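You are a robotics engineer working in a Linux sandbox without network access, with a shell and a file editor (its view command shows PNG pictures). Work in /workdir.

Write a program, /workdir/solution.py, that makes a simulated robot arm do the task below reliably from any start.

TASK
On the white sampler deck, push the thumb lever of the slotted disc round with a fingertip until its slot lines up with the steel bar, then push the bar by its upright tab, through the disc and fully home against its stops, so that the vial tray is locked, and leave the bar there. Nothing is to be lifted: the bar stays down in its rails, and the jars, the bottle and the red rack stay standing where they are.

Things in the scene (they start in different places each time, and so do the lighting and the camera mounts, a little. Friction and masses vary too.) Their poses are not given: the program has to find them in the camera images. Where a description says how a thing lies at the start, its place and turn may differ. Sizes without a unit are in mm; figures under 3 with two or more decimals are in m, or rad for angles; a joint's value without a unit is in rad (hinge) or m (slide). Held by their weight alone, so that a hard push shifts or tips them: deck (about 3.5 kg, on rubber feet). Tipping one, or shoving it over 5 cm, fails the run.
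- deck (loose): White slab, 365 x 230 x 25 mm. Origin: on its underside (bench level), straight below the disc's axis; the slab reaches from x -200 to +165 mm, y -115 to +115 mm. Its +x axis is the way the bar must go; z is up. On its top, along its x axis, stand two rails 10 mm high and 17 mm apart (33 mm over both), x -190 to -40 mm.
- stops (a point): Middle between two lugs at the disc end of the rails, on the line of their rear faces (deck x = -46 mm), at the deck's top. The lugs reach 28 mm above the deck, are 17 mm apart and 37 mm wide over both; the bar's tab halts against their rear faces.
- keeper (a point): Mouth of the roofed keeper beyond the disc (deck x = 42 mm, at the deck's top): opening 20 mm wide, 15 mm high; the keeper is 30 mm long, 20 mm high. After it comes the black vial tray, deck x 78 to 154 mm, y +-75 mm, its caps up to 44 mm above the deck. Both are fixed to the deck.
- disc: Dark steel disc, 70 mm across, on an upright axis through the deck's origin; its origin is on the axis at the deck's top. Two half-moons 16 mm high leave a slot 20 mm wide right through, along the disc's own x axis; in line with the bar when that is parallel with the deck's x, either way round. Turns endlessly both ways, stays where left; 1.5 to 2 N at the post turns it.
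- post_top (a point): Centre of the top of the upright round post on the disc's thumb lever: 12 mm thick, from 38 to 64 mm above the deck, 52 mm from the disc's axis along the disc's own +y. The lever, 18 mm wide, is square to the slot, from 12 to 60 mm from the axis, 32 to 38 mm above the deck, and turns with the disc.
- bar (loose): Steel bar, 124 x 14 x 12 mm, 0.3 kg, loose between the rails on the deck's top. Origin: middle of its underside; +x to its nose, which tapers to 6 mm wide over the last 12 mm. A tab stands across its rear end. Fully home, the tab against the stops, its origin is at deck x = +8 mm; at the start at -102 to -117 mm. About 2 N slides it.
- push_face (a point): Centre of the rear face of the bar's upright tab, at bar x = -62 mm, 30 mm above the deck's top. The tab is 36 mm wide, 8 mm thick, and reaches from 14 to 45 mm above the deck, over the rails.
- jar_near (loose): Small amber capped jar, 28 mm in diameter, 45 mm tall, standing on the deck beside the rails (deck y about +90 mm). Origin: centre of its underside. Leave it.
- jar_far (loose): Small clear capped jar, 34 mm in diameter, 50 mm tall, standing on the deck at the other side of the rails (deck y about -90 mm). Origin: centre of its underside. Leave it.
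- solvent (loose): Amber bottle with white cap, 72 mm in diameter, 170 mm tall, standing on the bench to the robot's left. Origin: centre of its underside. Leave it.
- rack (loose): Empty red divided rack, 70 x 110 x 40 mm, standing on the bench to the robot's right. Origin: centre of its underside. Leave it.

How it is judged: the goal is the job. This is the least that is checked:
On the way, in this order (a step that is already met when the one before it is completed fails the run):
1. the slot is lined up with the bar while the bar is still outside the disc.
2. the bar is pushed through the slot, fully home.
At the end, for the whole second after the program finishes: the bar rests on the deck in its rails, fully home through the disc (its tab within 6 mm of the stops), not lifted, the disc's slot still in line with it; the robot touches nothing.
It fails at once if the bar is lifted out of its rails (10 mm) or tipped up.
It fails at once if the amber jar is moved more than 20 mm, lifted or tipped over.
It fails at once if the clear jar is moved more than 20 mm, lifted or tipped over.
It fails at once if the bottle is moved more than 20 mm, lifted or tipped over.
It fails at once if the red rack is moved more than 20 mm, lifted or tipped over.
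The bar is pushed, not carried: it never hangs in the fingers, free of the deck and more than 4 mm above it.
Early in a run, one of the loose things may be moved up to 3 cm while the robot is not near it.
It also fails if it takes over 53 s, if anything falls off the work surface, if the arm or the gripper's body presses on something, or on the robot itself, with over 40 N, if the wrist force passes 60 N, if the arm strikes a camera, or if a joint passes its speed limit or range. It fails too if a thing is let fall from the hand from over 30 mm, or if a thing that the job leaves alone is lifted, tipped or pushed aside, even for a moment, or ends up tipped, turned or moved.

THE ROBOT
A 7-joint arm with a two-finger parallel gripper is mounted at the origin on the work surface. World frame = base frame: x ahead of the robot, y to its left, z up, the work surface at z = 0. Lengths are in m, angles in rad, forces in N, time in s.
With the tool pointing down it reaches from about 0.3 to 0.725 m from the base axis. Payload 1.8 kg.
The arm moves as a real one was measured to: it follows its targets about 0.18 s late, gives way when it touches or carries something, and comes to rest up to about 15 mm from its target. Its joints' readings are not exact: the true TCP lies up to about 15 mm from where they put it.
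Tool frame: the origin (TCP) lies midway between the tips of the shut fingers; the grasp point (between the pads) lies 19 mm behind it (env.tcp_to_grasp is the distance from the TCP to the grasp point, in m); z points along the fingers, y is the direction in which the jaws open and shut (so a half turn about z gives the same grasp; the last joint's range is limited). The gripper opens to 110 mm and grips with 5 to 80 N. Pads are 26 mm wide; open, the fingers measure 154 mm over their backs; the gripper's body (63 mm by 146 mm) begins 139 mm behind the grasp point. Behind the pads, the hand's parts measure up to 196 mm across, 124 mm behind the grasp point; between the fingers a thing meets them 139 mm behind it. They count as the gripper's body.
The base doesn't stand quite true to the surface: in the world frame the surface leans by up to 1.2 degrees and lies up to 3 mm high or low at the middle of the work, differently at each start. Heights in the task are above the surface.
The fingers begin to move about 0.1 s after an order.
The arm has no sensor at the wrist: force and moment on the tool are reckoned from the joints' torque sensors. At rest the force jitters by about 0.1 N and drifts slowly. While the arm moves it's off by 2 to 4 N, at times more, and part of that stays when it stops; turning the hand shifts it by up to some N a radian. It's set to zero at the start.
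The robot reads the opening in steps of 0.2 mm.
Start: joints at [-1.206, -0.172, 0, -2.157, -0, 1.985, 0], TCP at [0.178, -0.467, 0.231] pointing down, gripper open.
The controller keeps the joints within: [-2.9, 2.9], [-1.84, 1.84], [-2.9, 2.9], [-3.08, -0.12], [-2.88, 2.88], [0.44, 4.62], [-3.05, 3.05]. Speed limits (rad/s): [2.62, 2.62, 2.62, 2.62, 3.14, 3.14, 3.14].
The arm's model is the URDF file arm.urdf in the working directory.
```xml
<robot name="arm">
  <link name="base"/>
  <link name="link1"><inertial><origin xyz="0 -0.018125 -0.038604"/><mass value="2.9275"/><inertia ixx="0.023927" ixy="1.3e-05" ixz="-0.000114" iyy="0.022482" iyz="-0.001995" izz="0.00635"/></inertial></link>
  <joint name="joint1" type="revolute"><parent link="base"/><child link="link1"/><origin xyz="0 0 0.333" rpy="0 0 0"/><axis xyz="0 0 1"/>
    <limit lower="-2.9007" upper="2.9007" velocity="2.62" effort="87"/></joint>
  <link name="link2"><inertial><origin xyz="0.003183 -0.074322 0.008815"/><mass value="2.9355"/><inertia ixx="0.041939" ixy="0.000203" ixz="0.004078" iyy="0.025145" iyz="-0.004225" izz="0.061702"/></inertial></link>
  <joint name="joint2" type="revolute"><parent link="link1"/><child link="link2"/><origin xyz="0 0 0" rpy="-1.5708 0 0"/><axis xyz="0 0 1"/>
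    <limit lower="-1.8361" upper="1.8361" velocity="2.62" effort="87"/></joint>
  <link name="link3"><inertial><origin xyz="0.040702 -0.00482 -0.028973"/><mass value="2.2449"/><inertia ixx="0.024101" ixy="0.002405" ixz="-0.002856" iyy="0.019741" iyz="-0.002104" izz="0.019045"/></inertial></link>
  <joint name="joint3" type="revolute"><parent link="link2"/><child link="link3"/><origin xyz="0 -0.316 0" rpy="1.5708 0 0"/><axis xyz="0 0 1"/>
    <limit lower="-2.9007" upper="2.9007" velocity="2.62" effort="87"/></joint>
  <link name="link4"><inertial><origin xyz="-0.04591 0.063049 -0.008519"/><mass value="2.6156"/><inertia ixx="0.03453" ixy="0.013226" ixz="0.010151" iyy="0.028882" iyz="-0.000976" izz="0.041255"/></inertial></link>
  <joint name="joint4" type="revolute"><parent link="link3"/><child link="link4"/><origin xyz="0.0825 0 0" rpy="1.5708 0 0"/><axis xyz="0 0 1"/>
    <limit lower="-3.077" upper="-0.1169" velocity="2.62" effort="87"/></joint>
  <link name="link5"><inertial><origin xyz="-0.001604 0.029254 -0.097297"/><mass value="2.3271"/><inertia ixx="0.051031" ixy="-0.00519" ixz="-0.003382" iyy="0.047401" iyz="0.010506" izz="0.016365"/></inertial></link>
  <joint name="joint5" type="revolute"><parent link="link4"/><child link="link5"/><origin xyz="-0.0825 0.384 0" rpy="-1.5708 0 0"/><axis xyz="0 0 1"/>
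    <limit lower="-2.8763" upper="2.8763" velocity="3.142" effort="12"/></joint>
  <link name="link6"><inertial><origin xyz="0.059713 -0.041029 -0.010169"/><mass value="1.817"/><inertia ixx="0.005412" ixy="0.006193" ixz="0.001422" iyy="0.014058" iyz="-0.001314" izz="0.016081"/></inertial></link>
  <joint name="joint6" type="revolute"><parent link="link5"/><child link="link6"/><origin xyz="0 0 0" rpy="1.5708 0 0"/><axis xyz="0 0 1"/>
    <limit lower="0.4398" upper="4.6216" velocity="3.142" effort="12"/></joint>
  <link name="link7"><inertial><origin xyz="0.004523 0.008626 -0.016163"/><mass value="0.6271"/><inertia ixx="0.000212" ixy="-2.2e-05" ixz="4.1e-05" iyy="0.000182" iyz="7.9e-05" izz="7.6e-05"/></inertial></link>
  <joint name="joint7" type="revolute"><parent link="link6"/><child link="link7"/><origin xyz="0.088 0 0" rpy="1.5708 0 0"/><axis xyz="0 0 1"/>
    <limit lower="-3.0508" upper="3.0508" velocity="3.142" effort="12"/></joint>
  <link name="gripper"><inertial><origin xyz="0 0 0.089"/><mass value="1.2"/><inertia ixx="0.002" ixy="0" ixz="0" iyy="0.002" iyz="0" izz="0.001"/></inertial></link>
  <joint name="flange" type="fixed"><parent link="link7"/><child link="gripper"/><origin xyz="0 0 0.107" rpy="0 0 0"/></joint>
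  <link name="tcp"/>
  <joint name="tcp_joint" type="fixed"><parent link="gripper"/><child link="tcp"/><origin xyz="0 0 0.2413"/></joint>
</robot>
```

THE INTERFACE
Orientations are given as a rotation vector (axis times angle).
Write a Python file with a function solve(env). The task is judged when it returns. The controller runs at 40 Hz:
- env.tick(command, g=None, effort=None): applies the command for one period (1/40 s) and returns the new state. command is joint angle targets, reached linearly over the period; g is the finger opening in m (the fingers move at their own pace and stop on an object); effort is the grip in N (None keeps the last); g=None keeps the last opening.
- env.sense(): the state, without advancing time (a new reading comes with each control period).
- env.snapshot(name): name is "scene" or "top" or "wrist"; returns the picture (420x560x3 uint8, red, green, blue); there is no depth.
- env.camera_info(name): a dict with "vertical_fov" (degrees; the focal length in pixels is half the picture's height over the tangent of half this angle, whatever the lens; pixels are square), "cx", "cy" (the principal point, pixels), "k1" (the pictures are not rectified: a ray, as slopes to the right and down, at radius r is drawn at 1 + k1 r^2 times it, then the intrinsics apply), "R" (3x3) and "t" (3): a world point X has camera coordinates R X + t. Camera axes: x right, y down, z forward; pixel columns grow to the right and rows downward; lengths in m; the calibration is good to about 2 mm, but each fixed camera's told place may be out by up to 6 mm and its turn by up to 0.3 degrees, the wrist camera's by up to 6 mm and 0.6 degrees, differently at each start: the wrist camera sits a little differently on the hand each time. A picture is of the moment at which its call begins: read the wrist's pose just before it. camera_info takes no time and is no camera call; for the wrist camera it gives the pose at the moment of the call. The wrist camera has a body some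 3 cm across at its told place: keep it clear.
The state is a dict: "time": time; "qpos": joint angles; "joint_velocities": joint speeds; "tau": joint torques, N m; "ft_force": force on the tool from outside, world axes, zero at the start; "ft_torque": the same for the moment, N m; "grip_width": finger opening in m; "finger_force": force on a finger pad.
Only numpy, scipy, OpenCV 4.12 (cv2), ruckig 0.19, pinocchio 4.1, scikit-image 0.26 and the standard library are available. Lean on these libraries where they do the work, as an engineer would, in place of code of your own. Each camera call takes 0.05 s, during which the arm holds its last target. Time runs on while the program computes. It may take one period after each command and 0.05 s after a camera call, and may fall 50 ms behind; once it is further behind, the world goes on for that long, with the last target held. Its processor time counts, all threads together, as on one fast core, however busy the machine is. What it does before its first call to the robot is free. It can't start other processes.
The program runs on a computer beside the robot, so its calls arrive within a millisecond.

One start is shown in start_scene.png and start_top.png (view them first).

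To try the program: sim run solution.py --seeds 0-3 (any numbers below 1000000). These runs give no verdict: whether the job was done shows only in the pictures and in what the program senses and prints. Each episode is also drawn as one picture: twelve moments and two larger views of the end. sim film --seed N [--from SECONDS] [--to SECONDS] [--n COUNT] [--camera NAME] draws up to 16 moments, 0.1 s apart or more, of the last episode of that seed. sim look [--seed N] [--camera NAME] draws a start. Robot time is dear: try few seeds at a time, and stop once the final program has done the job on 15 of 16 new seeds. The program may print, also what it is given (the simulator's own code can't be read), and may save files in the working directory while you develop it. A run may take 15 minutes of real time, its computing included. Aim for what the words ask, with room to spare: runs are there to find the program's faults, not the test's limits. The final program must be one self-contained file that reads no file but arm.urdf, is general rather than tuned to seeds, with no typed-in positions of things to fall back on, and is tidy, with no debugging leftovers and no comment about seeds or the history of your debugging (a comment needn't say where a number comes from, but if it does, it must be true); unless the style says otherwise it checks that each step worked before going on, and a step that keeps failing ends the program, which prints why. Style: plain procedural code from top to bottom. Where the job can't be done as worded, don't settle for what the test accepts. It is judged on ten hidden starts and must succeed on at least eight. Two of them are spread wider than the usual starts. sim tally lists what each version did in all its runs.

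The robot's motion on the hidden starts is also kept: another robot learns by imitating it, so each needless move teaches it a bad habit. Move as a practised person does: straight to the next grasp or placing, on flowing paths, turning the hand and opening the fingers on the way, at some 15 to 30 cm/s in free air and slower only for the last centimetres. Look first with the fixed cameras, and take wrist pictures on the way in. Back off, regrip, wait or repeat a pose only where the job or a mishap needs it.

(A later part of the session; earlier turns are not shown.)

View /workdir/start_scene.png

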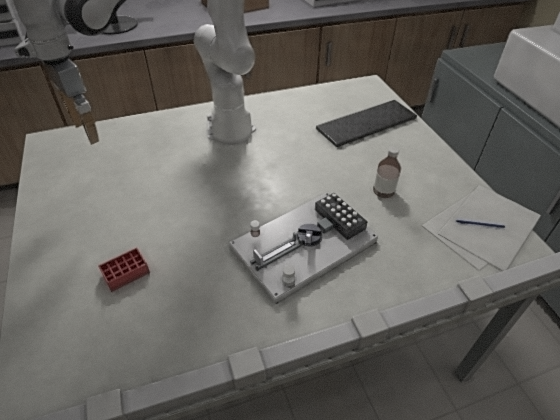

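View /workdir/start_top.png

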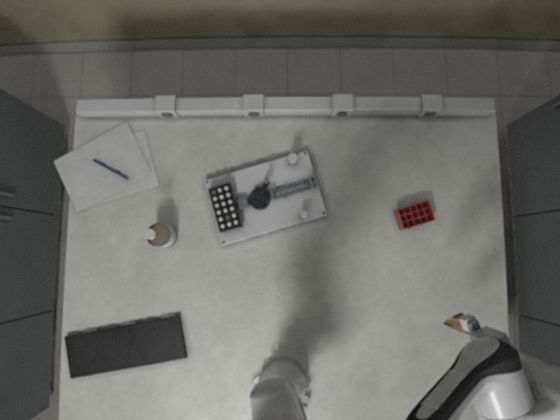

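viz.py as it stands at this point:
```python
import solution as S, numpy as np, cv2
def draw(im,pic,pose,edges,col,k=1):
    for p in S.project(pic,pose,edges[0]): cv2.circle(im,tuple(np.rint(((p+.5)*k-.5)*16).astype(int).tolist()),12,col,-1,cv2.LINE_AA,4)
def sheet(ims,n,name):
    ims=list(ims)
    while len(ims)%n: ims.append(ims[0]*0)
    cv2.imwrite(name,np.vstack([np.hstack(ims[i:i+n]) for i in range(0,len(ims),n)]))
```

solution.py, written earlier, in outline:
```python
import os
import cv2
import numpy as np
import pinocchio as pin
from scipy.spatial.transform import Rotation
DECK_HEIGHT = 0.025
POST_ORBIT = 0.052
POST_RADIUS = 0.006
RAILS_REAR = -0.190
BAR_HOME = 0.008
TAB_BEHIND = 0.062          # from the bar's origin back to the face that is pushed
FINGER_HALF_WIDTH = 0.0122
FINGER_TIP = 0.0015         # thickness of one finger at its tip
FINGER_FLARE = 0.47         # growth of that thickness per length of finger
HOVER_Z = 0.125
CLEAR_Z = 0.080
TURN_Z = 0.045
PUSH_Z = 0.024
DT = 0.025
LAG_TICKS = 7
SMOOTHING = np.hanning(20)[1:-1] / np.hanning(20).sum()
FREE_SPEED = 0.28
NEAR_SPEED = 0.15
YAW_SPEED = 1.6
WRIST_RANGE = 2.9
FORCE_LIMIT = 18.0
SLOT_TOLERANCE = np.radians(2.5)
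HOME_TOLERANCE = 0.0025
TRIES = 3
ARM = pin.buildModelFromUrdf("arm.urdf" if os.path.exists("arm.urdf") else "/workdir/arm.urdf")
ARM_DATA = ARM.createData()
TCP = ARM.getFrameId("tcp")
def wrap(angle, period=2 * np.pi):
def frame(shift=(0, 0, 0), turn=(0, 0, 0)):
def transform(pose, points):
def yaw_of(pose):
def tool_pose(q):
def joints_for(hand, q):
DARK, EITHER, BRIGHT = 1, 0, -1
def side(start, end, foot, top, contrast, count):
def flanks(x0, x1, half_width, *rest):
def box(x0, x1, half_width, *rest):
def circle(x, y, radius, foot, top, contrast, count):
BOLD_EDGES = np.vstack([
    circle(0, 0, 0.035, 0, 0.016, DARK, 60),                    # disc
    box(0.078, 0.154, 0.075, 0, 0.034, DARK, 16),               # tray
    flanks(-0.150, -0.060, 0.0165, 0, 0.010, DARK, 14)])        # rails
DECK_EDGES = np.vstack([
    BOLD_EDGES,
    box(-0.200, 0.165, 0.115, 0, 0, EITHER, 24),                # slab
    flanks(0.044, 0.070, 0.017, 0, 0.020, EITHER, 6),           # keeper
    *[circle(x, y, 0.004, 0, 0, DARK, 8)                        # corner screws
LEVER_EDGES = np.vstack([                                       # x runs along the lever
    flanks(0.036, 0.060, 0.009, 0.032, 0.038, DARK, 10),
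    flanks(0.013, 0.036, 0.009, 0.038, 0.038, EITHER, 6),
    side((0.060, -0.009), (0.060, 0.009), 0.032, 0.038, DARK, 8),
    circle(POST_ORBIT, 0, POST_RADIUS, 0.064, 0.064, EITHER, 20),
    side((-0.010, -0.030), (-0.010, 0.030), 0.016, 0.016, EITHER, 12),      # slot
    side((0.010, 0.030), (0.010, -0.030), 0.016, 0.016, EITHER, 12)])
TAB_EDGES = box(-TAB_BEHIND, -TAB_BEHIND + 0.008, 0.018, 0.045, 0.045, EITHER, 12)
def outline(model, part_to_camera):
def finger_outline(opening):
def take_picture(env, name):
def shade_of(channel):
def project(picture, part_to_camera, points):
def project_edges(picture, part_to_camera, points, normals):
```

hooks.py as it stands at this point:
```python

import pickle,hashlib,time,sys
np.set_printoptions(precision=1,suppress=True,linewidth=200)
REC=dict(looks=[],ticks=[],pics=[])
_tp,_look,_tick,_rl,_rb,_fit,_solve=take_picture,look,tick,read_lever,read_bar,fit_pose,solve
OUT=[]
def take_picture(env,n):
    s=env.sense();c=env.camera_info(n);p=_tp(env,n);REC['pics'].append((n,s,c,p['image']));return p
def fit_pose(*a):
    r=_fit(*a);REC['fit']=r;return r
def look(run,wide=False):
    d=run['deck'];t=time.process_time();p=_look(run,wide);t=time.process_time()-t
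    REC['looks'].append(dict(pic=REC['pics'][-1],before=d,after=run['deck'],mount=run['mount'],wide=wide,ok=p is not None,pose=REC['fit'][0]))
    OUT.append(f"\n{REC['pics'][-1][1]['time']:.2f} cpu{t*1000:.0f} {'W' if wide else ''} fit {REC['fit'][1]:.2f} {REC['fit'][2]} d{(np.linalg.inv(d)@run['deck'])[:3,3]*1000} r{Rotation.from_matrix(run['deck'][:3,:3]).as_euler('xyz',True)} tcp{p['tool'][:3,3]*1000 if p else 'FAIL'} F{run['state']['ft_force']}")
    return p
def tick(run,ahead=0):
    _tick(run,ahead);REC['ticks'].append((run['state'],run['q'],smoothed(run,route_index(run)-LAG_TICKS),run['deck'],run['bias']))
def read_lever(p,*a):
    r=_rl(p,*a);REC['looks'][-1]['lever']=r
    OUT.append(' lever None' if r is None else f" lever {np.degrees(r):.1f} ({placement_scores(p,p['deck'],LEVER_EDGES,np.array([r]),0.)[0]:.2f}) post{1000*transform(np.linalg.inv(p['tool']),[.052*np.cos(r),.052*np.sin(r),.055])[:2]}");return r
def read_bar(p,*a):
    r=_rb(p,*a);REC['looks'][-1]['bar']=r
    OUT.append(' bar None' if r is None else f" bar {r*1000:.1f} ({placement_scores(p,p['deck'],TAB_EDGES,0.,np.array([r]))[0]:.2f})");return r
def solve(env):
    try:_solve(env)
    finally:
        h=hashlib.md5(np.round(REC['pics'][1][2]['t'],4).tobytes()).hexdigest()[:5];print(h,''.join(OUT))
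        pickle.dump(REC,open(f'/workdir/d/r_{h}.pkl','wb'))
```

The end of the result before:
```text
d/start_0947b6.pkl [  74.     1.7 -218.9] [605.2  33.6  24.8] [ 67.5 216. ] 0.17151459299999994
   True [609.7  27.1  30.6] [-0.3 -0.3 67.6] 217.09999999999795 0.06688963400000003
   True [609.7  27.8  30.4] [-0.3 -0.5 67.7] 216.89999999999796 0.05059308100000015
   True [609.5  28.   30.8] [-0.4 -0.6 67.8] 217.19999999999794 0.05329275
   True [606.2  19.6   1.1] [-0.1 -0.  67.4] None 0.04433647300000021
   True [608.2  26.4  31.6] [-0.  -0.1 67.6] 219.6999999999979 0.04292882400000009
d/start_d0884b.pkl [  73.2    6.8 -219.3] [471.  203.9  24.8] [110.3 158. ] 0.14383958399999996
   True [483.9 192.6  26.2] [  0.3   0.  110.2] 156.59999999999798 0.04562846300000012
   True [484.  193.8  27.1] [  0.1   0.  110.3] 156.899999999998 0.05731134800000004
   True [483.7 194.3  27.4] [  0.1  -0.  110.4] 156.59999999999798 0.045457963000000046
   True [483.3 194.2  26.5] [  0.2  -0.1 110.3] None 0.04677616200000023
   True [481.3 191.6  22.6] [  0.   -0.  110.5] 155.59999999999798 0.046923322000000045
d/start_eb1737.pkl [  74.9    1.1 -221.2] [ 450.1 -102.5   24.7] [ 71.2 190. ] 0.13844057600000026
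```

```bash
cd /workdir; cat > rev.py <<'E'
import sys,pickle,glob,os
from viz import *
from solution import *
np.set_printoptions(precision=1,suppress=True,linewidth=200)
class E:
    def __init__(s,p): s.p=p
    def camera_info(s,n): return s.p[2]
    def snapshot(s,n): return s.p[3]
    def sense(s): return s.p[1]
def over(L):
    pic=take_picture(E(L['pic']),'wrist');im=pic['image'][...,::-1].copy();P=L['pose']
    draw(im,pic,P,outline(DECK_EDGES,P),(0,255,0) if L['ok'] else (0,0,255))
    if L.get('lever') is not None: Q=P@frame(turn=(0,0,L['lever']));draw(im,pic,Q,outline(LEVER_EDGES,Q),(0,255,255))
    if L.get('bar') is not None: Q=P@frame((L['bar'],0,0));draw(im,pic,Q,outline(TAB_EDGES,Q),(255,0,255))
    cv2.putText(im,f"{L['pic'][1]['time']:.1f}",(5,410),0,.7,(255,255,0),2);return im
if __name__=='__main__':
    for k,f in enumerate(sorted(glob.glob('d/r_*'),key=os.path.getmtime)[-2:] if len(sys.argv)<2 else [f'd/r_{h}.pkl' for h in sys.argv[1:]]):
        R=pickle.load(open(f,'rb'));print(f);sheet([over(L) for L in R['looks'][:16]],4,f'm{k}.png')
E
cat solution.py hooks.py > dev.py; sim run dev.py --seeds 0-1; python rev.py
```

View /workdir/m0.png

```text
seed 0: ran (10.95 s, 0.05 s of it while the program computed)
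  peaks (forces smoothed over 0.04 s; joint_speed as a share of its limit): {'wrist_N': 2.98, 'joint_speed': 0.25}
  printed:
    slot lined up, +0.7 degrees off
    bar home, its tab -2.4 mm from the stops
    4d87e 
    2.27 cpu59 W fit 0.59 78 d[-6.5 -5.3  6.3] r[-0.1 -0.1 67.5] tcp[-182.6   40.1  137.9] F[-9.4 -3.3  0.2] lever 221.3 (0.45) post[145.2 -70.6]
    2.55 cpu17  fit 0.65 130 d[ 0.2 -0.2 -1.2] r[-0.2 -0.1 67.7] tcp[-112.7   13.6  125.3] F[-6.2 -4.6 -0.7] lever 219.2 (0.58) post[ 85.1 -10.5]
    3.38 cpu22  fit 0.55 83 d[ 0.4  0.9 -1.4] r[-0.2 -0.1 67.9] tcp[-66.2 -24.8  50.8] F[-7.6 -6.8 -0.2] lever 217.0 (0.39) post[25. -5.]
    3.70 cpu12  fit 0.57 89 d[-0.2  0.1 -0.3] r[-0.2 -0.1 67.8] tcp[-53.8 -33.4  47.1] F[-9.4 -6.5 -0.9] lever 224.2 (0.38) post[16.4 -3.2]
    4.00 cpu18  fit 0.61 110 d[ 0.3  0.1 -0.4] r[-0.2 -0.2 67.8] tcp[-38.5 -47.8  47.2] F[-8.6 -8.1  1. ] lever 246.2 (0.40) post[17.1 -3.8]
    4.40 cpu13  fit 0.60 120 d[-0.4 -0.5  0.7] r[-0.1 -0.3 67.7] tcp[-20.2 -53.1  44.4] F[ -7.5 -10.2  -2.5] lever 266.7 (0.41) post[17.1 -2.2]
    5.10 cpu14  fit 0.61 122 d[ 0.  -0.3  0.2] r[-0.1 -0.4 67.7] tcp[-16.4 -52.9  44.1] F[-6.9 -9.9 -0.9] lever 270.7 (0.46) post[17.  -1.3]
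    6.17 cpu16  fit 0.61 63 d[-2.7  0.1 -1.6] r[-0.1 -0.4 67.6] tcp[-168.8  -10.5   78.7] F[-5.9 -7.5  1. ]
    6.62 cpu15  fit 0.75 63 d[ 0.4 -0.2  0.4] r[-0.1 -0.4 67.6] tcp[-200.5    3.4   36.5] F[-6.9 -7.8  0.3]
    7.10 cpu14  fit 0.62 47 d[ 0.7 -0.3  0.7] r[-0.1 -0.4 67.7] tcp[-172.4    2.3   21.7] F[-7.6 -8.7 -0.8]
    7.60 cpu12  fit 0.64 53 d[-2.3 -0.1  0.1] r[-0.1 -0.4 67.8] tcp[-118.7    2.6   25. ] F[-4.9 -8.1 -1.1]
    9.10 cpu14  fit 0.56 54 d[ 2.3 -0.3  0.5] r[-0.1 -0.4 67.7] tcp[-69.8  -1.5  25.5] F[-6.7 -7.6 -2.7] bar 10.4 (0.26) lever 273.9 (0.62) post[72.8 51.3]
seed 1: ran (12.35 s, 0.05 s of it while the program computed)
  peaks (forces smoothed over 0.04 s; joint_speed as a share of its limit): {'wrist_N': 3.58, 'joint_speed': 0.39}
  printed:
    slot lined up, +0.8 degrees off
    bar home, its tab 0.5 mm from the stops
    6e180 
    2.62 cpu46 W fit 0.50 64 d[-18.3  -8.7  -0.8] r[  0.1   0.  110.8] tcp[-135.9   97.4  141.9] F[-4.1  7.1  1.2] lever 179.7 (0.26) post[83.7 96.8]
    3.00 cpu25  fit 0.67 174 d[ 2.2 -1.8  1.5] r[  0.1   0.  110.6] tcp[-73.8  23.2 124.3] F[-5.1  5.  -0.3] lever 189.7 (0.24) post[ 1.6 38.6]
    3.80 cpu14  fit 0.59 122 d[0.4 0.9 0.9] r[  0.1   0.1 110.6] tcp[-65.  -34.4  47.3] F[-5.   5.4 -1.8] lever 156.5 (0.48) post[57.  -9.6]
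    4.10 cpu18  fit 0.55 108 d[ 0.2 -0.2 -0.2] r[  0.1   0.1 110.7] tcp[-63.1 -28.7  41.3] F[-3.9  4.9 -1.9] lever 156.3 (0.45) post[ 50.9 -11.1]
    4.40 cpu20  fit 0.51 96 d[0.  0.4 0.5] r[  0.1   0.1 110.6] tcp[-64.2  -9.7  43.6] F[-4.6  3.6 -0.6] lever 157.4 (0.40) post[33.4 -6. ]
    4.70 cpu15  fit 0.54 95 d[ 0.2 -0.6 -0.1] r[  0.1   0.1 110.9] tcp[-62.5  10.4  44.8] F[-5.   4.8 -0.1] lever 157.0 (0.35) post[17.7  2. ]
    5.05 cpu18  fit 0.59 94 d[ 0.1 -0.   0.3] r[  0.    0.1 110.9] tcp[-57.6  26.2  44.2] F[-2.6  3.3  0.7] lever 142.2 (0.37) post[17.3  2.6]
    5.38 cpu14  fit 0.63 113 d[ 0.5 -0.3  0.3] r[ -0.    0.1 110.9] tcp[-40.1  46.   44.4] F[-3.5  2.6  0.9] lever 115.5 (0.43) post[17.4  3.4]
    5.83 cpu16  fit 0.53 100 d[0.5 0.2 0.2] r[ -0.    0.1 110.8] tcp[-23.2  52.7  44.3] F[-3.7  2.8  0. ] lever 96.6 (0.44) post[17.2  1.8]
    6.53 cpu23  fit 0.55 108 d[0.1 0.1 0.2] r[ -0.1   0.1 110.7] tcp[-18.1  52.4  44.2] F[-5.4  4.4 -0.4] lever 90.8 (0.47) post[17.4  0.5]
    7.60 cpu11  fit 0.51 54 d[-2.6  2.3 -0.7] r[ -0.    0.1 110.4] tcp[-167.    10.8   83.5] F[-3.3  6.9 -0.2]
    8.05 cpu10  fit 0.59 48 d[0.5 1.1 0.4] r[  0.    0.1 110.6] tcp[-200.7   -2.9   27.3] F[-4.3  6.   0.2]
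    8.53 cpu14  fit 0.60 46 d[-1.1 -0.6 -1.3] r[  0.    0.  110.5] tcp[-173.    -6.7   24.2] F[-2.7  5.6 -0. ]
    9.00 cpu11  fit 0.60 50 d[-2.5 -0.6 -2.2] r[ -0.    0.  110.5] tcp[-119.    -1.    27.4] F[-3.   5.9 -0.4]
    10.50 cpu13  fit 0.52 50 d[ 2.4 -0.9  0.5] r[  0.    0.  110.5] tcp[-70.5   0.1  27.1] F[-2.  9.  0.] bar 7.5 (0.43) lever 87.3 (0.48) post[ 73.3 -51.5]
seed 0 drawn, picture: /workdir/pics/film_7_0.png
seed 1 drawn, picture: /workdir/pics/film_7_1.png
2 run
d/r_4d87e.pkl
d/r_6e180.pkl
```

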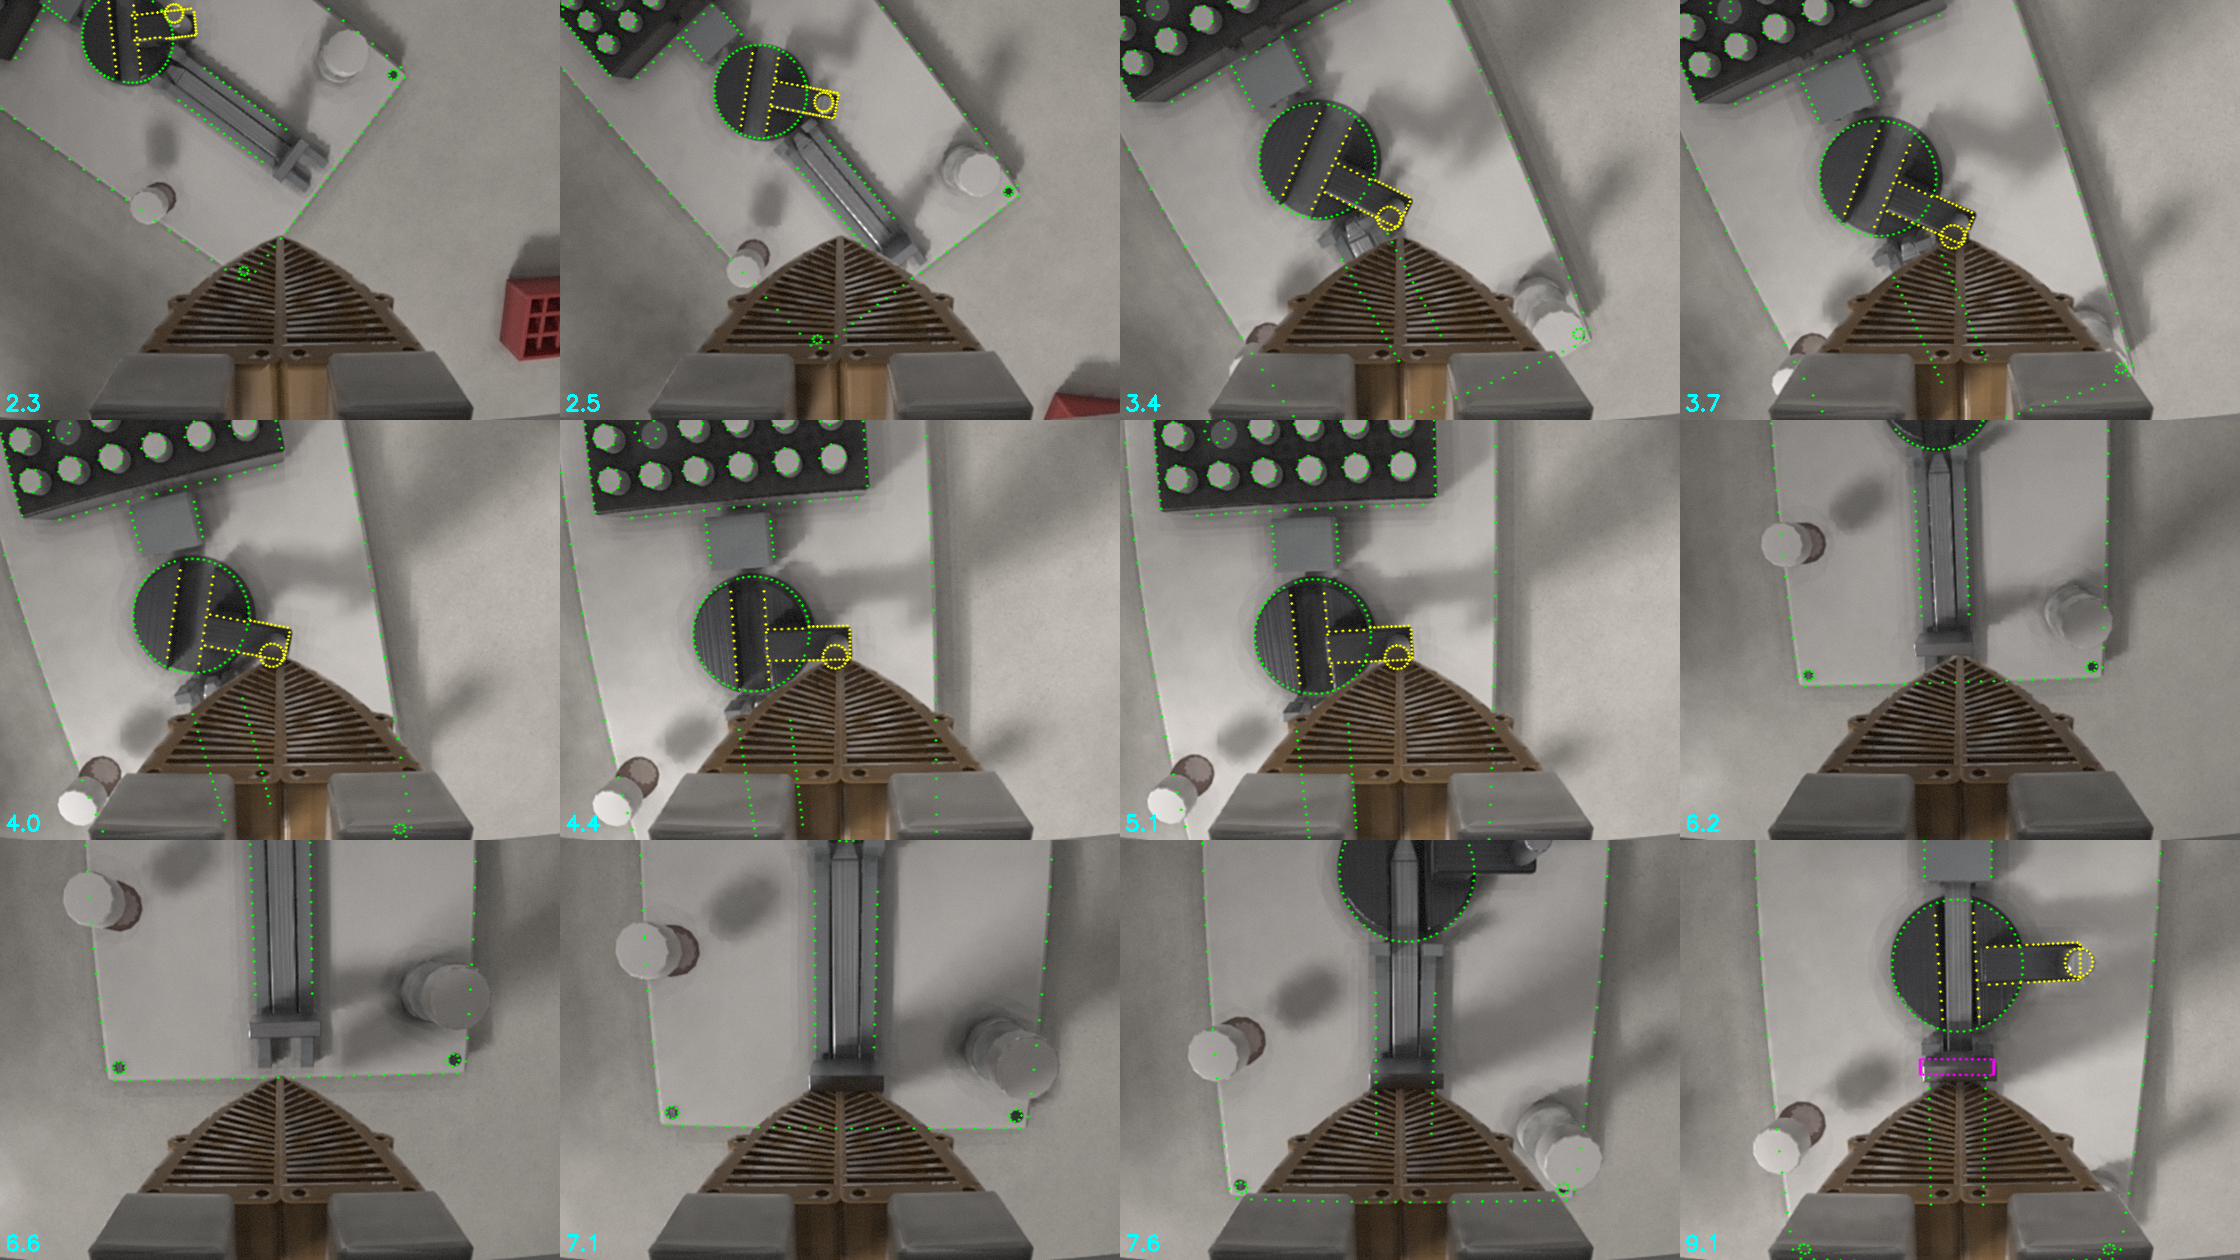

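```bash
cd /workdir; cat > ba.py <<'E'
from rev import *
from scipy.optimize import least_squares
names='trayh capx px py capr caph scr_in scr_r kw disch discr slab_in railw levw levz0 levz1 levend postz postr slotw slotz tray_in k1 f'.split()
g0=np.array([34,116,22,23,6.2,46.5,8.5,4,17,16,35,0,16.5,9,32,38,60,64,6,10,16,0,0,0.])
def model(g):
    d=dict(zip(names,g/1000));globals().update(d)
    return np.vstack([circle(0,0,discr,0,disch,1,60),box(.078+tray_in,.154-tray_in,.075-tray_in,0,trayh,1,16),flanks(-.15,-.06,railw,0,.01,1,14),box(-.2+slab_in,.165-slab_in,.115-slab_in,0,0,0,24),flanks(.044,.07,kw,0,.02,0,6),
     *[circle(x,y,scr_r,0,0,1,8) for x in(-.2+scr_in,.165-scr_in) for y in(-.115+scr_in,.115-scr_in)],*[circle(capx+px*i,y,capr,caph,caph,-1,8) for i in(-1,0,1) for y in py*np.arange(-2.5,3)]]),\
     np.vstack([flanks(.036,.06,levw,levz0,levz1,1,10),flanks(.013,.036,levw,levz1,levz1,0,6),side((levend,-.009),(levend,.009),levz0,levz1,1,8),circle(.052,0,postr,postz,postz,0,20),side((-slotw,-.03),(-slotw,.03),slotz,slotz,0,12),side((slotw,.03),(slotw,-.03),slotz,slotz,0,12)])
V=[]
for h,idx in(('4d87e',[2,3,4,5,6,8,9,11]),('6e180',[2,4,6,7,8,9,11,12,14])):
    R=pickle.load(open(f'd/r_{h}.pkl','rb'))
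    for i in idx: L=R['looks'][i];V.append((take_picture(E(L['pic']),''),L['pose'],L.get('lever')))
    L=R['looks'][2]
    for p in pickle.load(open({'4d87e':'d/p1_0947b6.pkl','6e180':'d/p1_d0884b.pkl'}[h],'rb'))[0][2:5]:
        pic=take_picture(E(p),'');P=L['mount']@np.linalg.inv(tool_pose(p[1]['qpos']))@L['after']
        V.append((pic,fit_pose(pic,P,outline(DECK_EDGES,P),np.array([.005]*3+[.01]*3),(7,4,2))[0],L['lever']))
for v in V: cv2.fillPoly(v[0]['hidden'],[np.array([[275,228],[60,380],[60,420],[500,420],[500,380]])],1)
def px_(v,x,M,g):
    pic=dict(v[0]);pic['k1']+=g[-2]/1000;pic['focal']+=g[-1];P=v[1]@frame(x[:3]/1000,x[3:6]/1000);e=outline(M[0],P);a,n=project_edges(pic,P,*e[:2]);c=e[2]
    if v[2] is not None:
        Q=P@frame(turn=(0,0,v[2]+x[6]/100));e=outline(M[1],Q);a2,n2=project_edges(pic,Q,*e[:2]);a,n,c=np.r_[a,a2],np.r_[n,n2],np.r_[c,e[2]]
    return a,n,c
g=g0.copy();X=np.zeros((len(V),7));n=len(g)
for r in(5,4,3,2,2):
    M=model(g);T=[]
    for v,x in zip(V,X):
        a,nn,c=px_(v,x,M,g);o=np.linspace(-r,r,41);s=edge_strength(v[0],a[:,None]+o[:,None]*nn[:,None],nn[:,None],c[:,None]);m=o[s.argmax(1)];T.append((a+m[:,None]*nn,nn,(s.max(1)>.03)&(abs(m)<r)))
    def res(z):
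        M=model(z[:n]);return np.concatenate([((px_(v,x,M,z[:n])[0]-t[0])*t[1]).sum(1)[t[2]] for v,x,t in zip(V,z[n:].reshape(-1,7),T)]+[(z[:n]-g0)*.03,z[n:]*.03])
    o=least_squares(res,np.r_[g,X.ravel()],loss='cauchy',f_scale=r/5,max_nfev=10);g=o.x[:n];X=o.x[n:].reshape(-1,7)
    print(np.median(abs(o.fun)))
print(dict(zip(names,g.round(1).tolist())))
for v,x in zip(V,X):print(x,v[2] and np.degrees(v[2]+x[6]/100).round(1))
E
time python ba.py
cat > tr.py <<'E'
from rev import *
R=pickle.load(open(f'd/r_{sys.argv[1]}.pkl','rb'))
for st,q,ref,deck,b in R['ticks'][::5]:
    T=tool_pose(st['qpos']);J=pin.computeFrameJacobian(ARM,ARM_DATA,st['qpos'],TCP,pin.LOCAL_WORLD_ALIGNED)
    print(f"{st['time']:.2f}",transform(np.linalg.inv(deck),T[:3,3])*1000,'e',(T[:3,3]-ref[:3])@deck[:3,:3]*1000,'v',round(np.linalg.norm((J@st['joint_velocities'])[:3])*1000),'F',st['ft_force']@deck[:3,:3])
E
python tr.py 4d87e
python - <<'E'
from rev import *
ims=[]
for h,idx in(('4d87e',[6,10,11]),('6e180',[9,13,14])):
    R=pickle.load(open(f'd/r_{h}.pkl','rb'))
    ims+=[cv2.resize(R['looks'][i]['pic'][3][30:290,170:430,::-1],None,fx=2.6,fy=2.6,interpolation=2) for i in idx]
sheet(ims,3,'m.png')
E
```

View /workdir/m.png

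```text
0.4502732047477203
0.37257419451309143
0.32069720735856133
0.28999911607237283
0.29139052224235895
{'trayh': 30.1, 'capx': 115.9, 'px': 22.0, 'py': 22.9, 'capr': 6.3, 'caph': 42.3, 'scr_in': 10.4, 'scr_r': 3.6, 'kw': 16.6, 'disch': -1.1, 'discr': 37.8, 'slab_in': 3.1, 'railw': 16.5, 'levw': 8.7, 'levz0': 31.0, 'levz1': 35.4, 'levend': 59.6, 'postz': 61.2, 'postr': 5.9, 'slotw': 10.0, 'slotz': 15.8, 'tray_in': 0.4, 'k1': -0.1, 'f': -3.4}
[ -0.5  -1.3   8.5  -3.3 -11.   -4.    1.7] 218.0
[ -0.2  -1.6   8.7  -2.3 -10.4  -2.1   3.3] 226.1
[-0.5 -1.6  9.  -2.8 -6.1 -1.3  2.5] 247.7
[-0.1 -1.3  8.3 -2.1 -5.5  0.6  1.5] 267.6
[-0.  -1.1  8.2 -2.2 -3.4  1.4  1.7] 271.7
[-0.8 -0.7  9.1  9.6 -4.6 -2.7  0. ] None
[ 0.2 -0.4  8.6  3.  -1.6 -0.8  0. ] None
[  1.6   0.1   7.3 -15.4  11.3  -7.7  -2.7] 272.3
[-1.3 -1.   9.6 -5.3 -4.6 -1.6  1.8] 218.1
[-0.8 -0.8  8.6 -7.4 -7.2 -2.2  2.2] 218.3
[-0.6 -0.4  7.5 -2.8 -3.9 -2.2  2.3] 218.3
[-0.1  0.7  6.7 -3.7  1.9 -3.   0.3] 156.7
[ 0.   0.5  6.5 -1.4  0.4 -1.2 -0.8] 156.9
[ 0.4  1.2  7.1  3.8  1.6 -6.4  0.5] 142.5
[ 0.3  1.3  7.4  2.1 -0.3 -6.9 -0.3] 115.3
[ 0.2  0.9  7.   2.2  0.3 -5.5 -1.3] 95.9
[ 0.2  0.7  6.9  2.9  1.6 -4.1 -0.7] 90.4
[-1.  -0.3  1.9  3.2 18.5 -1.4 -0. ] None
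[-0.  -0.3  6.5  3.1 -9.4 -1.4  0. ] None
[2.  0.  8.5 0.3 0.7 1.  3.5] 89.3
[-1.3 -1.2  9.8 -4.4 -0.2  0.4  0.1] 156.6
[-0.6 -0.9  8.4 -3.8 -1.2  0.3  0.5] 156.8
[-0.5 -0.5  7.5 -0.1 -1.1 -0.2  0.2] 156.6
0.23 [-626.3  202.4  207.3] e [ 0. -0.  0.] v 1 F [-0.2 -0.1 -0. ]
0.35 [-626.3  202.4  207.3] e [ 0.  0. -0.] v 1 F [-0.4 -0.1  0.2]
0.47 [-625.7  201.8  207.3] e [-0.2 -0.3  0.1] v 26 F [-1.5  0.8 -1.4]
0.60 [-618.3  195.7  206.6] e [-2.9 -2.5  0.9] v 135 F [-2.7  1.2 -0.9]
0.72 [-595.2  184.8  202.7] e [-4.9 -3.6  0.7] v 273 F [-1.3  1.2 -0.9]
0.85 [-559.3  171.8  197.5] e [-1.1 -4.2  0.4] v 327 F [-1.   0.  -0.2]
0.97 [-522.   159.4  193.3] e [ 3.9 -3.9  0.9] v 295 F [ 0.5  2.1 -0. ]
1.10 [-489.9  149.4  189.1] e [ 3.6 -1.3  1.6] v 251 F [-0.7  2.8 -0.9]
1.23 [-460.8  139.   183.8] e [0.2 1.  1.2] v 258 F [-3.1  2.6 -0.7]
1.35 [-429.1  126.5  178. ] e [-0.4  1.   0.2] v 293 F [-3.7  3.3 -1.1]
1.48 [-394.4  114.3  174. ] e [1.9 1.4 1. ] v 292 F [-2.6  4.9 -1.5]
1.60 [-360.9  103.   171.4] e [2.9 2.8 3.3] v 272 F [-0.9  4.5 -1.6]
1.73 [-329.9   91.8  166.1] e [1.5 4.2 2.9] v 267 F [-2.9  5.  -1. ]
1.85 [-298.8   81.5  157.1] e [ 0.2  6.5 -1.3] v 276 F [-4.5  4.4 -1.2]
1.98 [-266.6   69.6  150.6] e [ 0.1  7.2 -3. ] v 283 F [-3.3  4.8 -1. ]
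2.10 [-234.2   55.1  148.2] e [ 0.   5.3 -0.5] v 284 F [-5.6  5.9 -1.8]
2.23 [-202.1   40.4  145.8] e [-0.2  3.3  1.9] v 279 F [-6.7  6.1 -0.6]
2.40 [-150.1   27.6  131.5] e [-0.3  3.   0.6] v 272 F [-5.7  5.5 -1.7]
2.52 [-118.8   15.8  125.1] e [-1.3  3.8 -0.9] v 274 F [-6.8  4.9  0.5]
2.70 [-80.7  -1.6 117.2] e [-0.9  2.4 -0.3] v 195 F [-6.8  4.8 -1.3]
2.83 [-67.5 -10.8 104.8] e [1.9 1.6 1. ] v 150 F [-7.1  4.3  1.9]
2.95 [-66.2 -17.9  87.3] e [ 1.8  0.2 -0.1] v 156 F [-6.3  3.5  1.4]
3.08 [-69.4 -21.9  70. ] e [-1.8 -1.2 -3.1] v 125 F [-7.   2.2 -1.7]
3.20 [-69.6 -23.5  57.9] e [-2.4 -2.6 -2.8] v 76 F [-8.7  4.2 -0.9]
3.33 [-67.2 -24.1  51.2] e [-1.3 -2.7  0.7] v 47 F [-8.4  4.5 -0.3]
3.50 [-61.2 -24.9  47.6] e [-1.3  0.8  1.1] v 45 F [-7.5  6.8  0. ]
3.62 [-56.2 -28.8  46.8] e [-2.1  2.1  0.4] v 62 F [-12.5   4.7  -1.7]
3.80 [-49.4 -38.7  47. ] e [-3.2  0.1  0.8] v 73 F [-11.8   4.7   0.8]
3.92 [-42.7 -44.7  46.9] e [-2.5 -1.8  1.4] v 73 F [-11.2   5.6   0.6]
4.10 [-32.6 -50.5  46.4] e [-1.5 -2.5  0.7] v 61 F [-11.4   3.   -0.1]
4.22 [-26.4 -52.2  45.4] e [-0.6 -2.2 -0.2] v 43 F [-10.5   1.1   0.1]
4.35 [-22.  -53.2  45.1] e [ 0.4 -2.2 -0.4] v 28 F [-12.6   2.8  -3. ]
4.53 [-18.1 -53.6  44.4] e [-0.1 -2.3 -0.1] v 13 F [-12.2   1.7   0.5]
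4.65 [-17.  -53.6  44.3] e [-0.2 -2.1 -0. ] v 4 F [-12.2   2.6  -0.4]
4.78 [-16.4 -53.3  44.3] e [ 0.3 -1.7 -0.2] v 4 F [-12.    2.3  -0.5]
4.90 [-16.4 -53.2  44.3] e [ 0.6 -1.4 -0.5] v 1 F [-11.8   2.5  -0.8]
5.03 [-16.4 -53.2  44.3] e [ 0.8 -1.2 -0.7] v 1 F [-11.8   2.8  -0.9]
5.20 [-16.4 -52.9  44.1] e [ 0.7 -1.2 -0.8] v 2 F [-11.9   2.9  -0.7]
5.33 [-16.4 -52.8  44.1] e [ 0.7 -1.1 -0.8] v 1 F [-11.6   2.7  -0.7]
5.45 [-16.8 -52.8  44.1] e [ 1.4 -1.1 -0.8] v 8 F [-10.5   3.2  -0.4]
5.58 [-21.2 -53.3  45. ] e [ 6.  -2.8 -2.6] v 80 F [-7.2  2.7 -2.1]
5.70 [-39.5 -53.5  52.6] e [ 9.6 -9.5 -6.4] v 244 F [-7.1  1.3 -3.6]
5.83 [-74.1 -49.5  67.9] e [  4.4 -15.9  -5. ] v 345 F [-8.   2.1 -1.2]
5.95 [-113.3  -40.4   81.9] e [ -2.1 -16.5   4.5] v 327 F [-9.1  1.   0.1]
6.08 [-147.9  -23.3   84. ] e [-2.3 -8.3  8.2] v 292 F [-8.   3.1 -0.6]
6.25 [-183.9   -2.7   70.8] e [ 1.8  1.6 -1. ] v 233 F [-9.5  4.  -0.5]
6.38 [-200.4    4.5   57.2] e [-0.8  5.3 -2.7] v 124 F [-9.7  1.7 -0.7]
6.50 [-204.2    5.5   47.6] e [-3.   5.8  4.8] v 77 F [-10.7   3.7   0.7]
6.62 [-200.1    3.3   36.9] e [-1.1  3.6  7.1] v 109 F [-9.8  3.4  0.4]
6.80 [-190.8    3.    22.1] e [-0.3  3.1 -2.5] v 76 F [-9.8  4.6 -1.9]
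6.92 [-184.1    4.    19.8] e [-1.2  4.  -4.3] v 58 F [-9.1  3.3  0. ]
7.05 [-175.7    2.6   21.5] e [-1.5  2.5 -2.2] v 96 F [-11.9   3.2  -1.2]
7.22 [-160.5    1.7   23.4] e [-1.7  1.2  0.4] v 104 F [-10.1   1.7  -1.6]
7.35 [-147.2    2.7   24.3] e [-1.2  2.2  1.2] v 110 F [-11.5   2.   -1.3]
7.47 [-133.7    3.3   25. ] e [-0.3  2.8  1.8] v 106 F [-10.2   0.9  -1.7]
7.60 [-121.     2.2   25.1] e [-0.1  1.9  1.7] v 95 F [-9.3  1.4 -1.1]
7.78 [-102.5    0.9   24.4] e [-1.   0.3  0.8] v 91 F [-8.8  2.4 -0.9]
7.90 [-90.7   0.7  24.1] e [-1.3  0.3  0.4] v 97 F [-9.8  2.  -0.2]
8.03 [-79.4   0.8  24.2] e [-0.3  0.5  0.3] v 79 F [-9.5  2.7 -0.5]
8.15 [-71.7   0.6  24.2] e [1.1 0.4 0.3] v 43 F [-9.4  2.5 -0.2]
8.28 [-68.6   0.4  24.1] e [0.4 0.2 0.1] v 11 F [-11.    3.3   0.5]
8.40 [-67.6   0.2  24. ] e [-1.7  0.1 -0. ] v 8 F [-11.7   3.9   0.7]
8.53 [-66.1   0.1  23.9] e [-1.7  0.1 -0.1] v 17 F [-11.5   3.    0.3]
8.65 [-64.3   0.1  23.9] e [-0.1  0.1 -0.1] v 9 F [-11.2   3.2   0. ]
8.78 [-63.7   0.   23.9] e [ 0.5  0.  -0.1] v 3 F [-10.6   2.7  -0.5]
8.90 [-63.7   0.   23.9] e [ 1.   0.  -0.1] v 3 F [-10.6   3.1  -0.5]
9.03 [-64.8  -0.7  24.4] e [ 4.5 -0.7 -1.4] v 27 F [-10.9   3.9  -1. ]
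9.20 [-75.7  -2.7  32.7] e [ 5.1 -2.9 -8. ] v 127 F [-10.    2.1  -0.9]
9.32 [-82.5  -3.8  50.8] e [ 1.4 -4.  -7.9] v 179 F [-8.8  2.2 -1.6]
9.45 [-85.  -3.  72.] e [ 1.  -3.2 -1.2] v 152 F [-10.1   2.8  -0.3]
9.57 [-85.3  -1.5  85.4] e [ 1.5 -1.7  6.4] v 55 F [-9.7  4.2  0.9]

real	1m1.979s
user	1m28.406s
sys	0m0.490s
```

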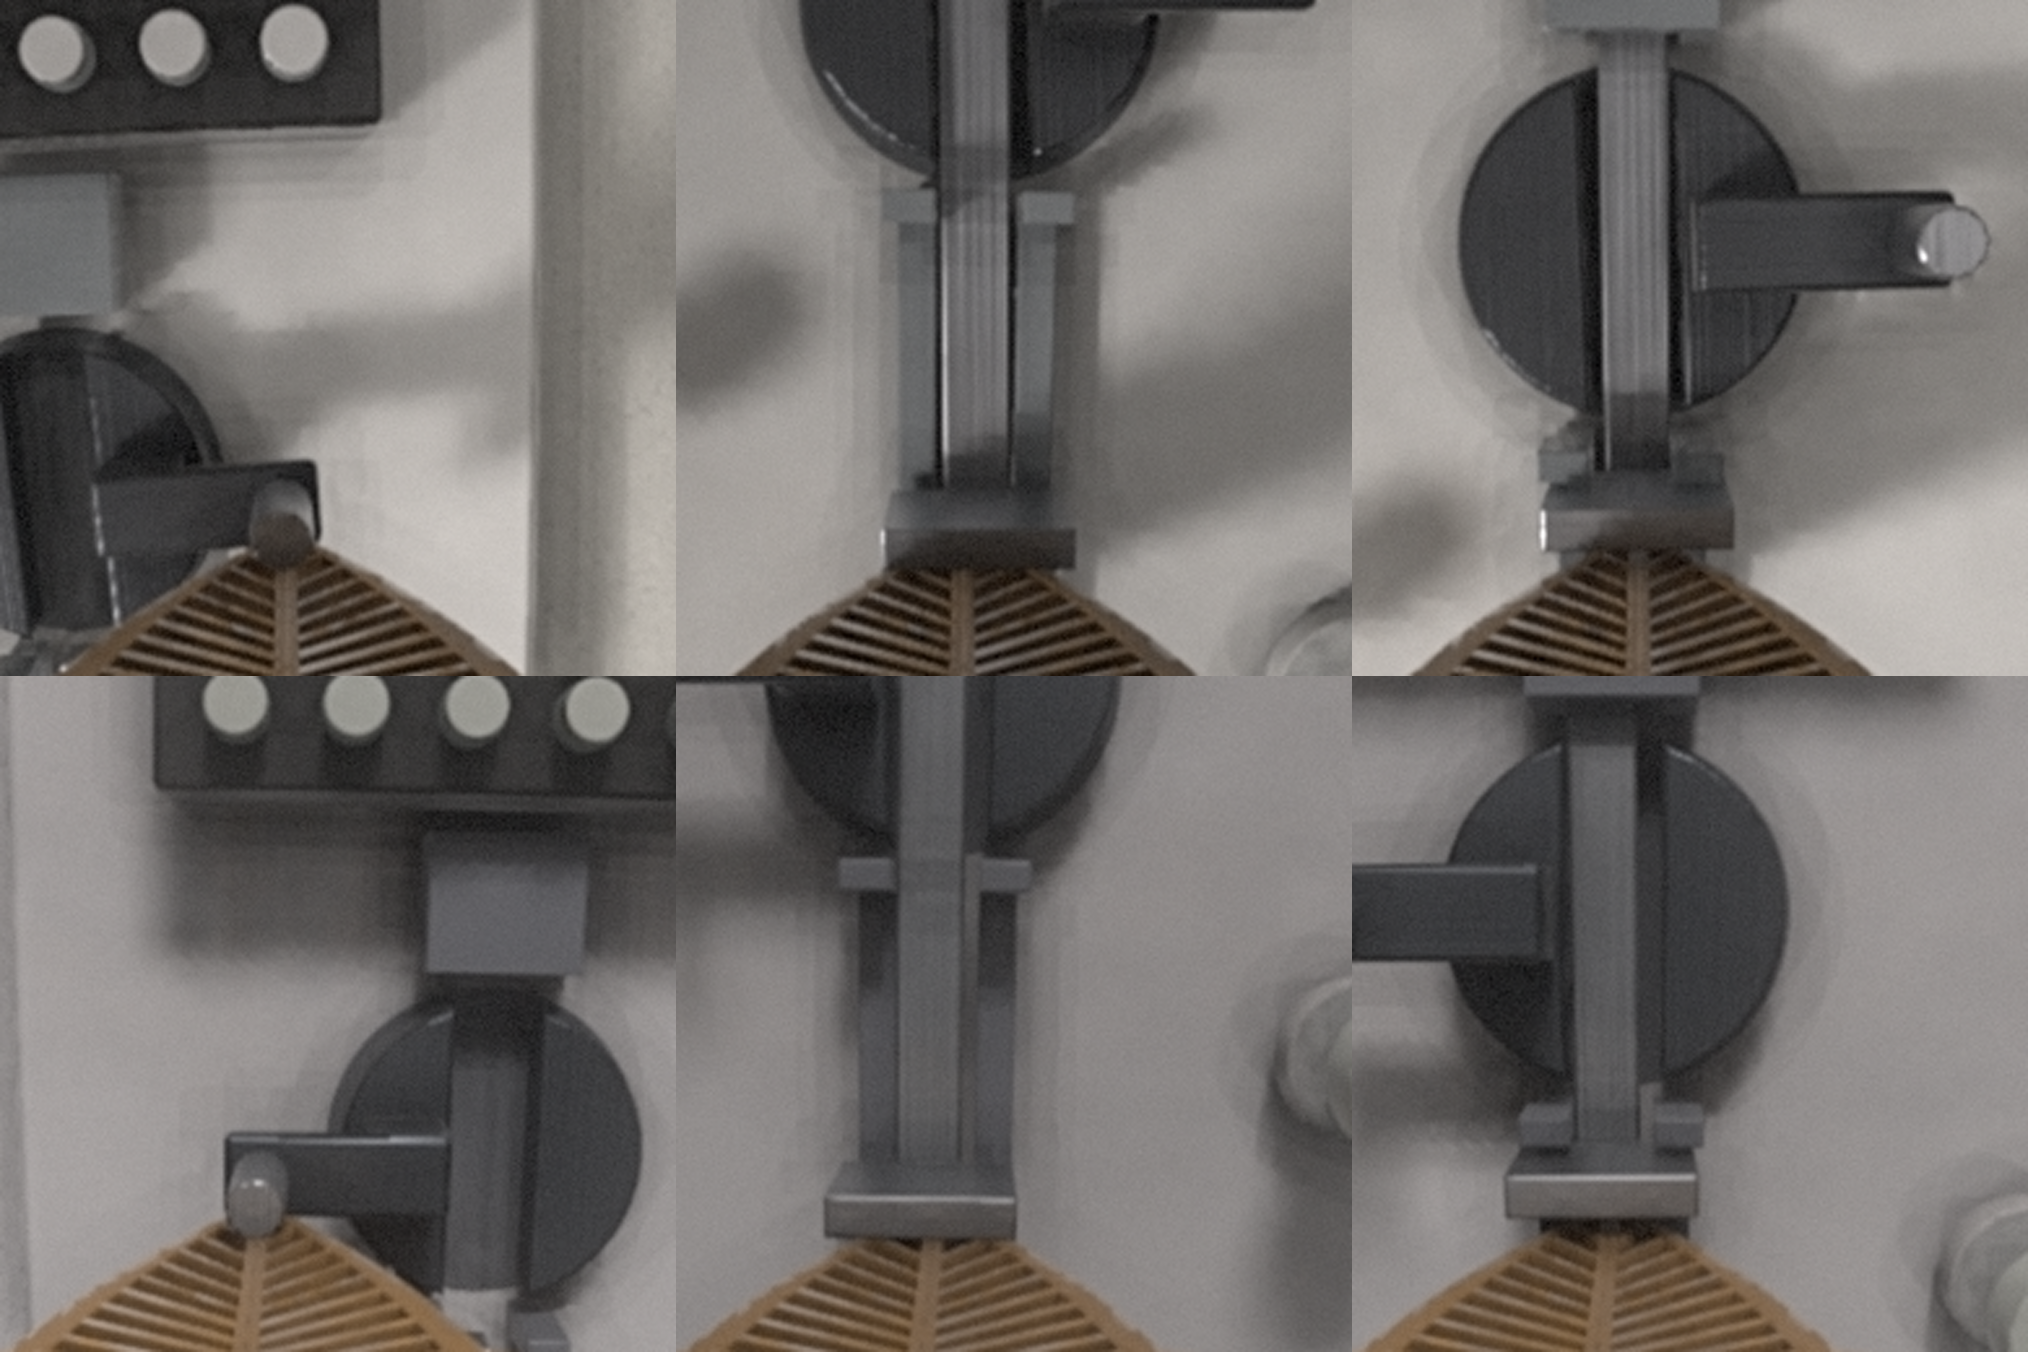

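```bash
cd /workdir; sed -i 's/^g0=.*/g0=np.array([31,116,22,23,6.3,44,9,3.7,17,0,38,0,16.5,9,32,38,60,64,6,10,16,0,0,0.]);FIX=np.array([n in "caph disch levz0 postz slotz tray_in k1 f".split() for n in names])/; s/^    d=dict(zip(names,g\/1000))/    g=np.where(FIX,g0,g);d=dict(zip(names,g\/1000))/; s/pic\[.k1.\]+=g\[-2\]\/1000;pic\[.focal.\]+=g\[-1\];//' ba.py; OMP_NUM_THREADS=1 python ba.py
```

```text
0.4632349299712265
0.3712643983392443
0.3392160606194094
0.31652701198242483
0.31017811344985236
{'trayh': 30.0, 'capx': 115.5, 'px': 21.9, 'py': 22.9, 'capr': 6.3, 'caph': 44.0, 'scr_in': 10.2, 'scr_r': 3.7, 'kw': 16.9, 'disch': -0.0, 'discr': 37.7, 'slab_in': 2.9, 'railw': 16.5, 'levw': 8.5, 'levz0': 32.0, 'levz1': 37.7, 'levend': 59.6, 'postz': 64.0, 'postr': 5.8, 'slotw': 10.1, 'slotz': 16.0, 'tray_in': -0.0, 'k1': -0.0, 'f': -0.0}
[-0.8 -1.1  5.8 -1.4 -9.8 -5.3  2.2] 218.2
[ -0.4  -1.4   5.8  -0.  -10.1  -2.8   3.4] 226.2
[-0.7 -1.5  6.1 -1.1 -3.8 -1.4  2.6] 247.7
[-0.2 -1.2  5.5  0.6 -2.8  1.8  1.3] 267.4
[-0.2 -1.   5.4  1.5  1.   2.   1.4] 271.5
[-1.3 -0.6  6.8  8.9 -7.  -2.1  0. ] None
[-0.3 -0.4  6.7  3.1 -4.9 -1.  -0. ] None
[  1.2   0.    4.5 -20.2  13.5  -9.3  -2.7] 272.3
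[-1.2 -0.3  5.6 -3.8 -3.9 -1.1  1.8] 218.0
[-0.7 -0.2  5.  -6.2 -5.5 -1.6  2.3] 218.3
[-0.5  0.1  4.3 -2.2 -2.7 -2.1  2.3] 218.3
[-0.2  0.3  3.8 -4.6  4.2 -2.8  0.3] 156.7
[-0.2  0.2  3.7 -1.3  0.6 -0.2 -1.4] 156.6
[ 0.   1.   4.3  3.3  3.5 -4.9  0.2] 142.3
[ 0.   1.2  4.5 -0.5  4.5 -7.3 -0. ] 115.5
[-0.1  0.9  4.5  0.5  9.  -5.8 -1.2] 95.9
[-0.1  0.6  4.4  0.8  8.7 -3.9 -0.6] 90.5
[-1.3 -0.3 -0.6  2.5 19.5 -1.3  0. ] None
[ 0.1  0.   1.4  6.1 17.5  1.4  0. ] None
[ 1.5 -0.1  5.8  5.7 -2.   0.2  3.1] 89.1
[-1.1 -0.5  5.8 -4.   1.4  0.2  0.3] 156.7
[-0.5 -0.3  4.9 -2.8  0.2  0.1  0.8] 157.0
[-0.4 -0.   4.4 -0.1  0.4 -0.3  0.6] 156.8
```

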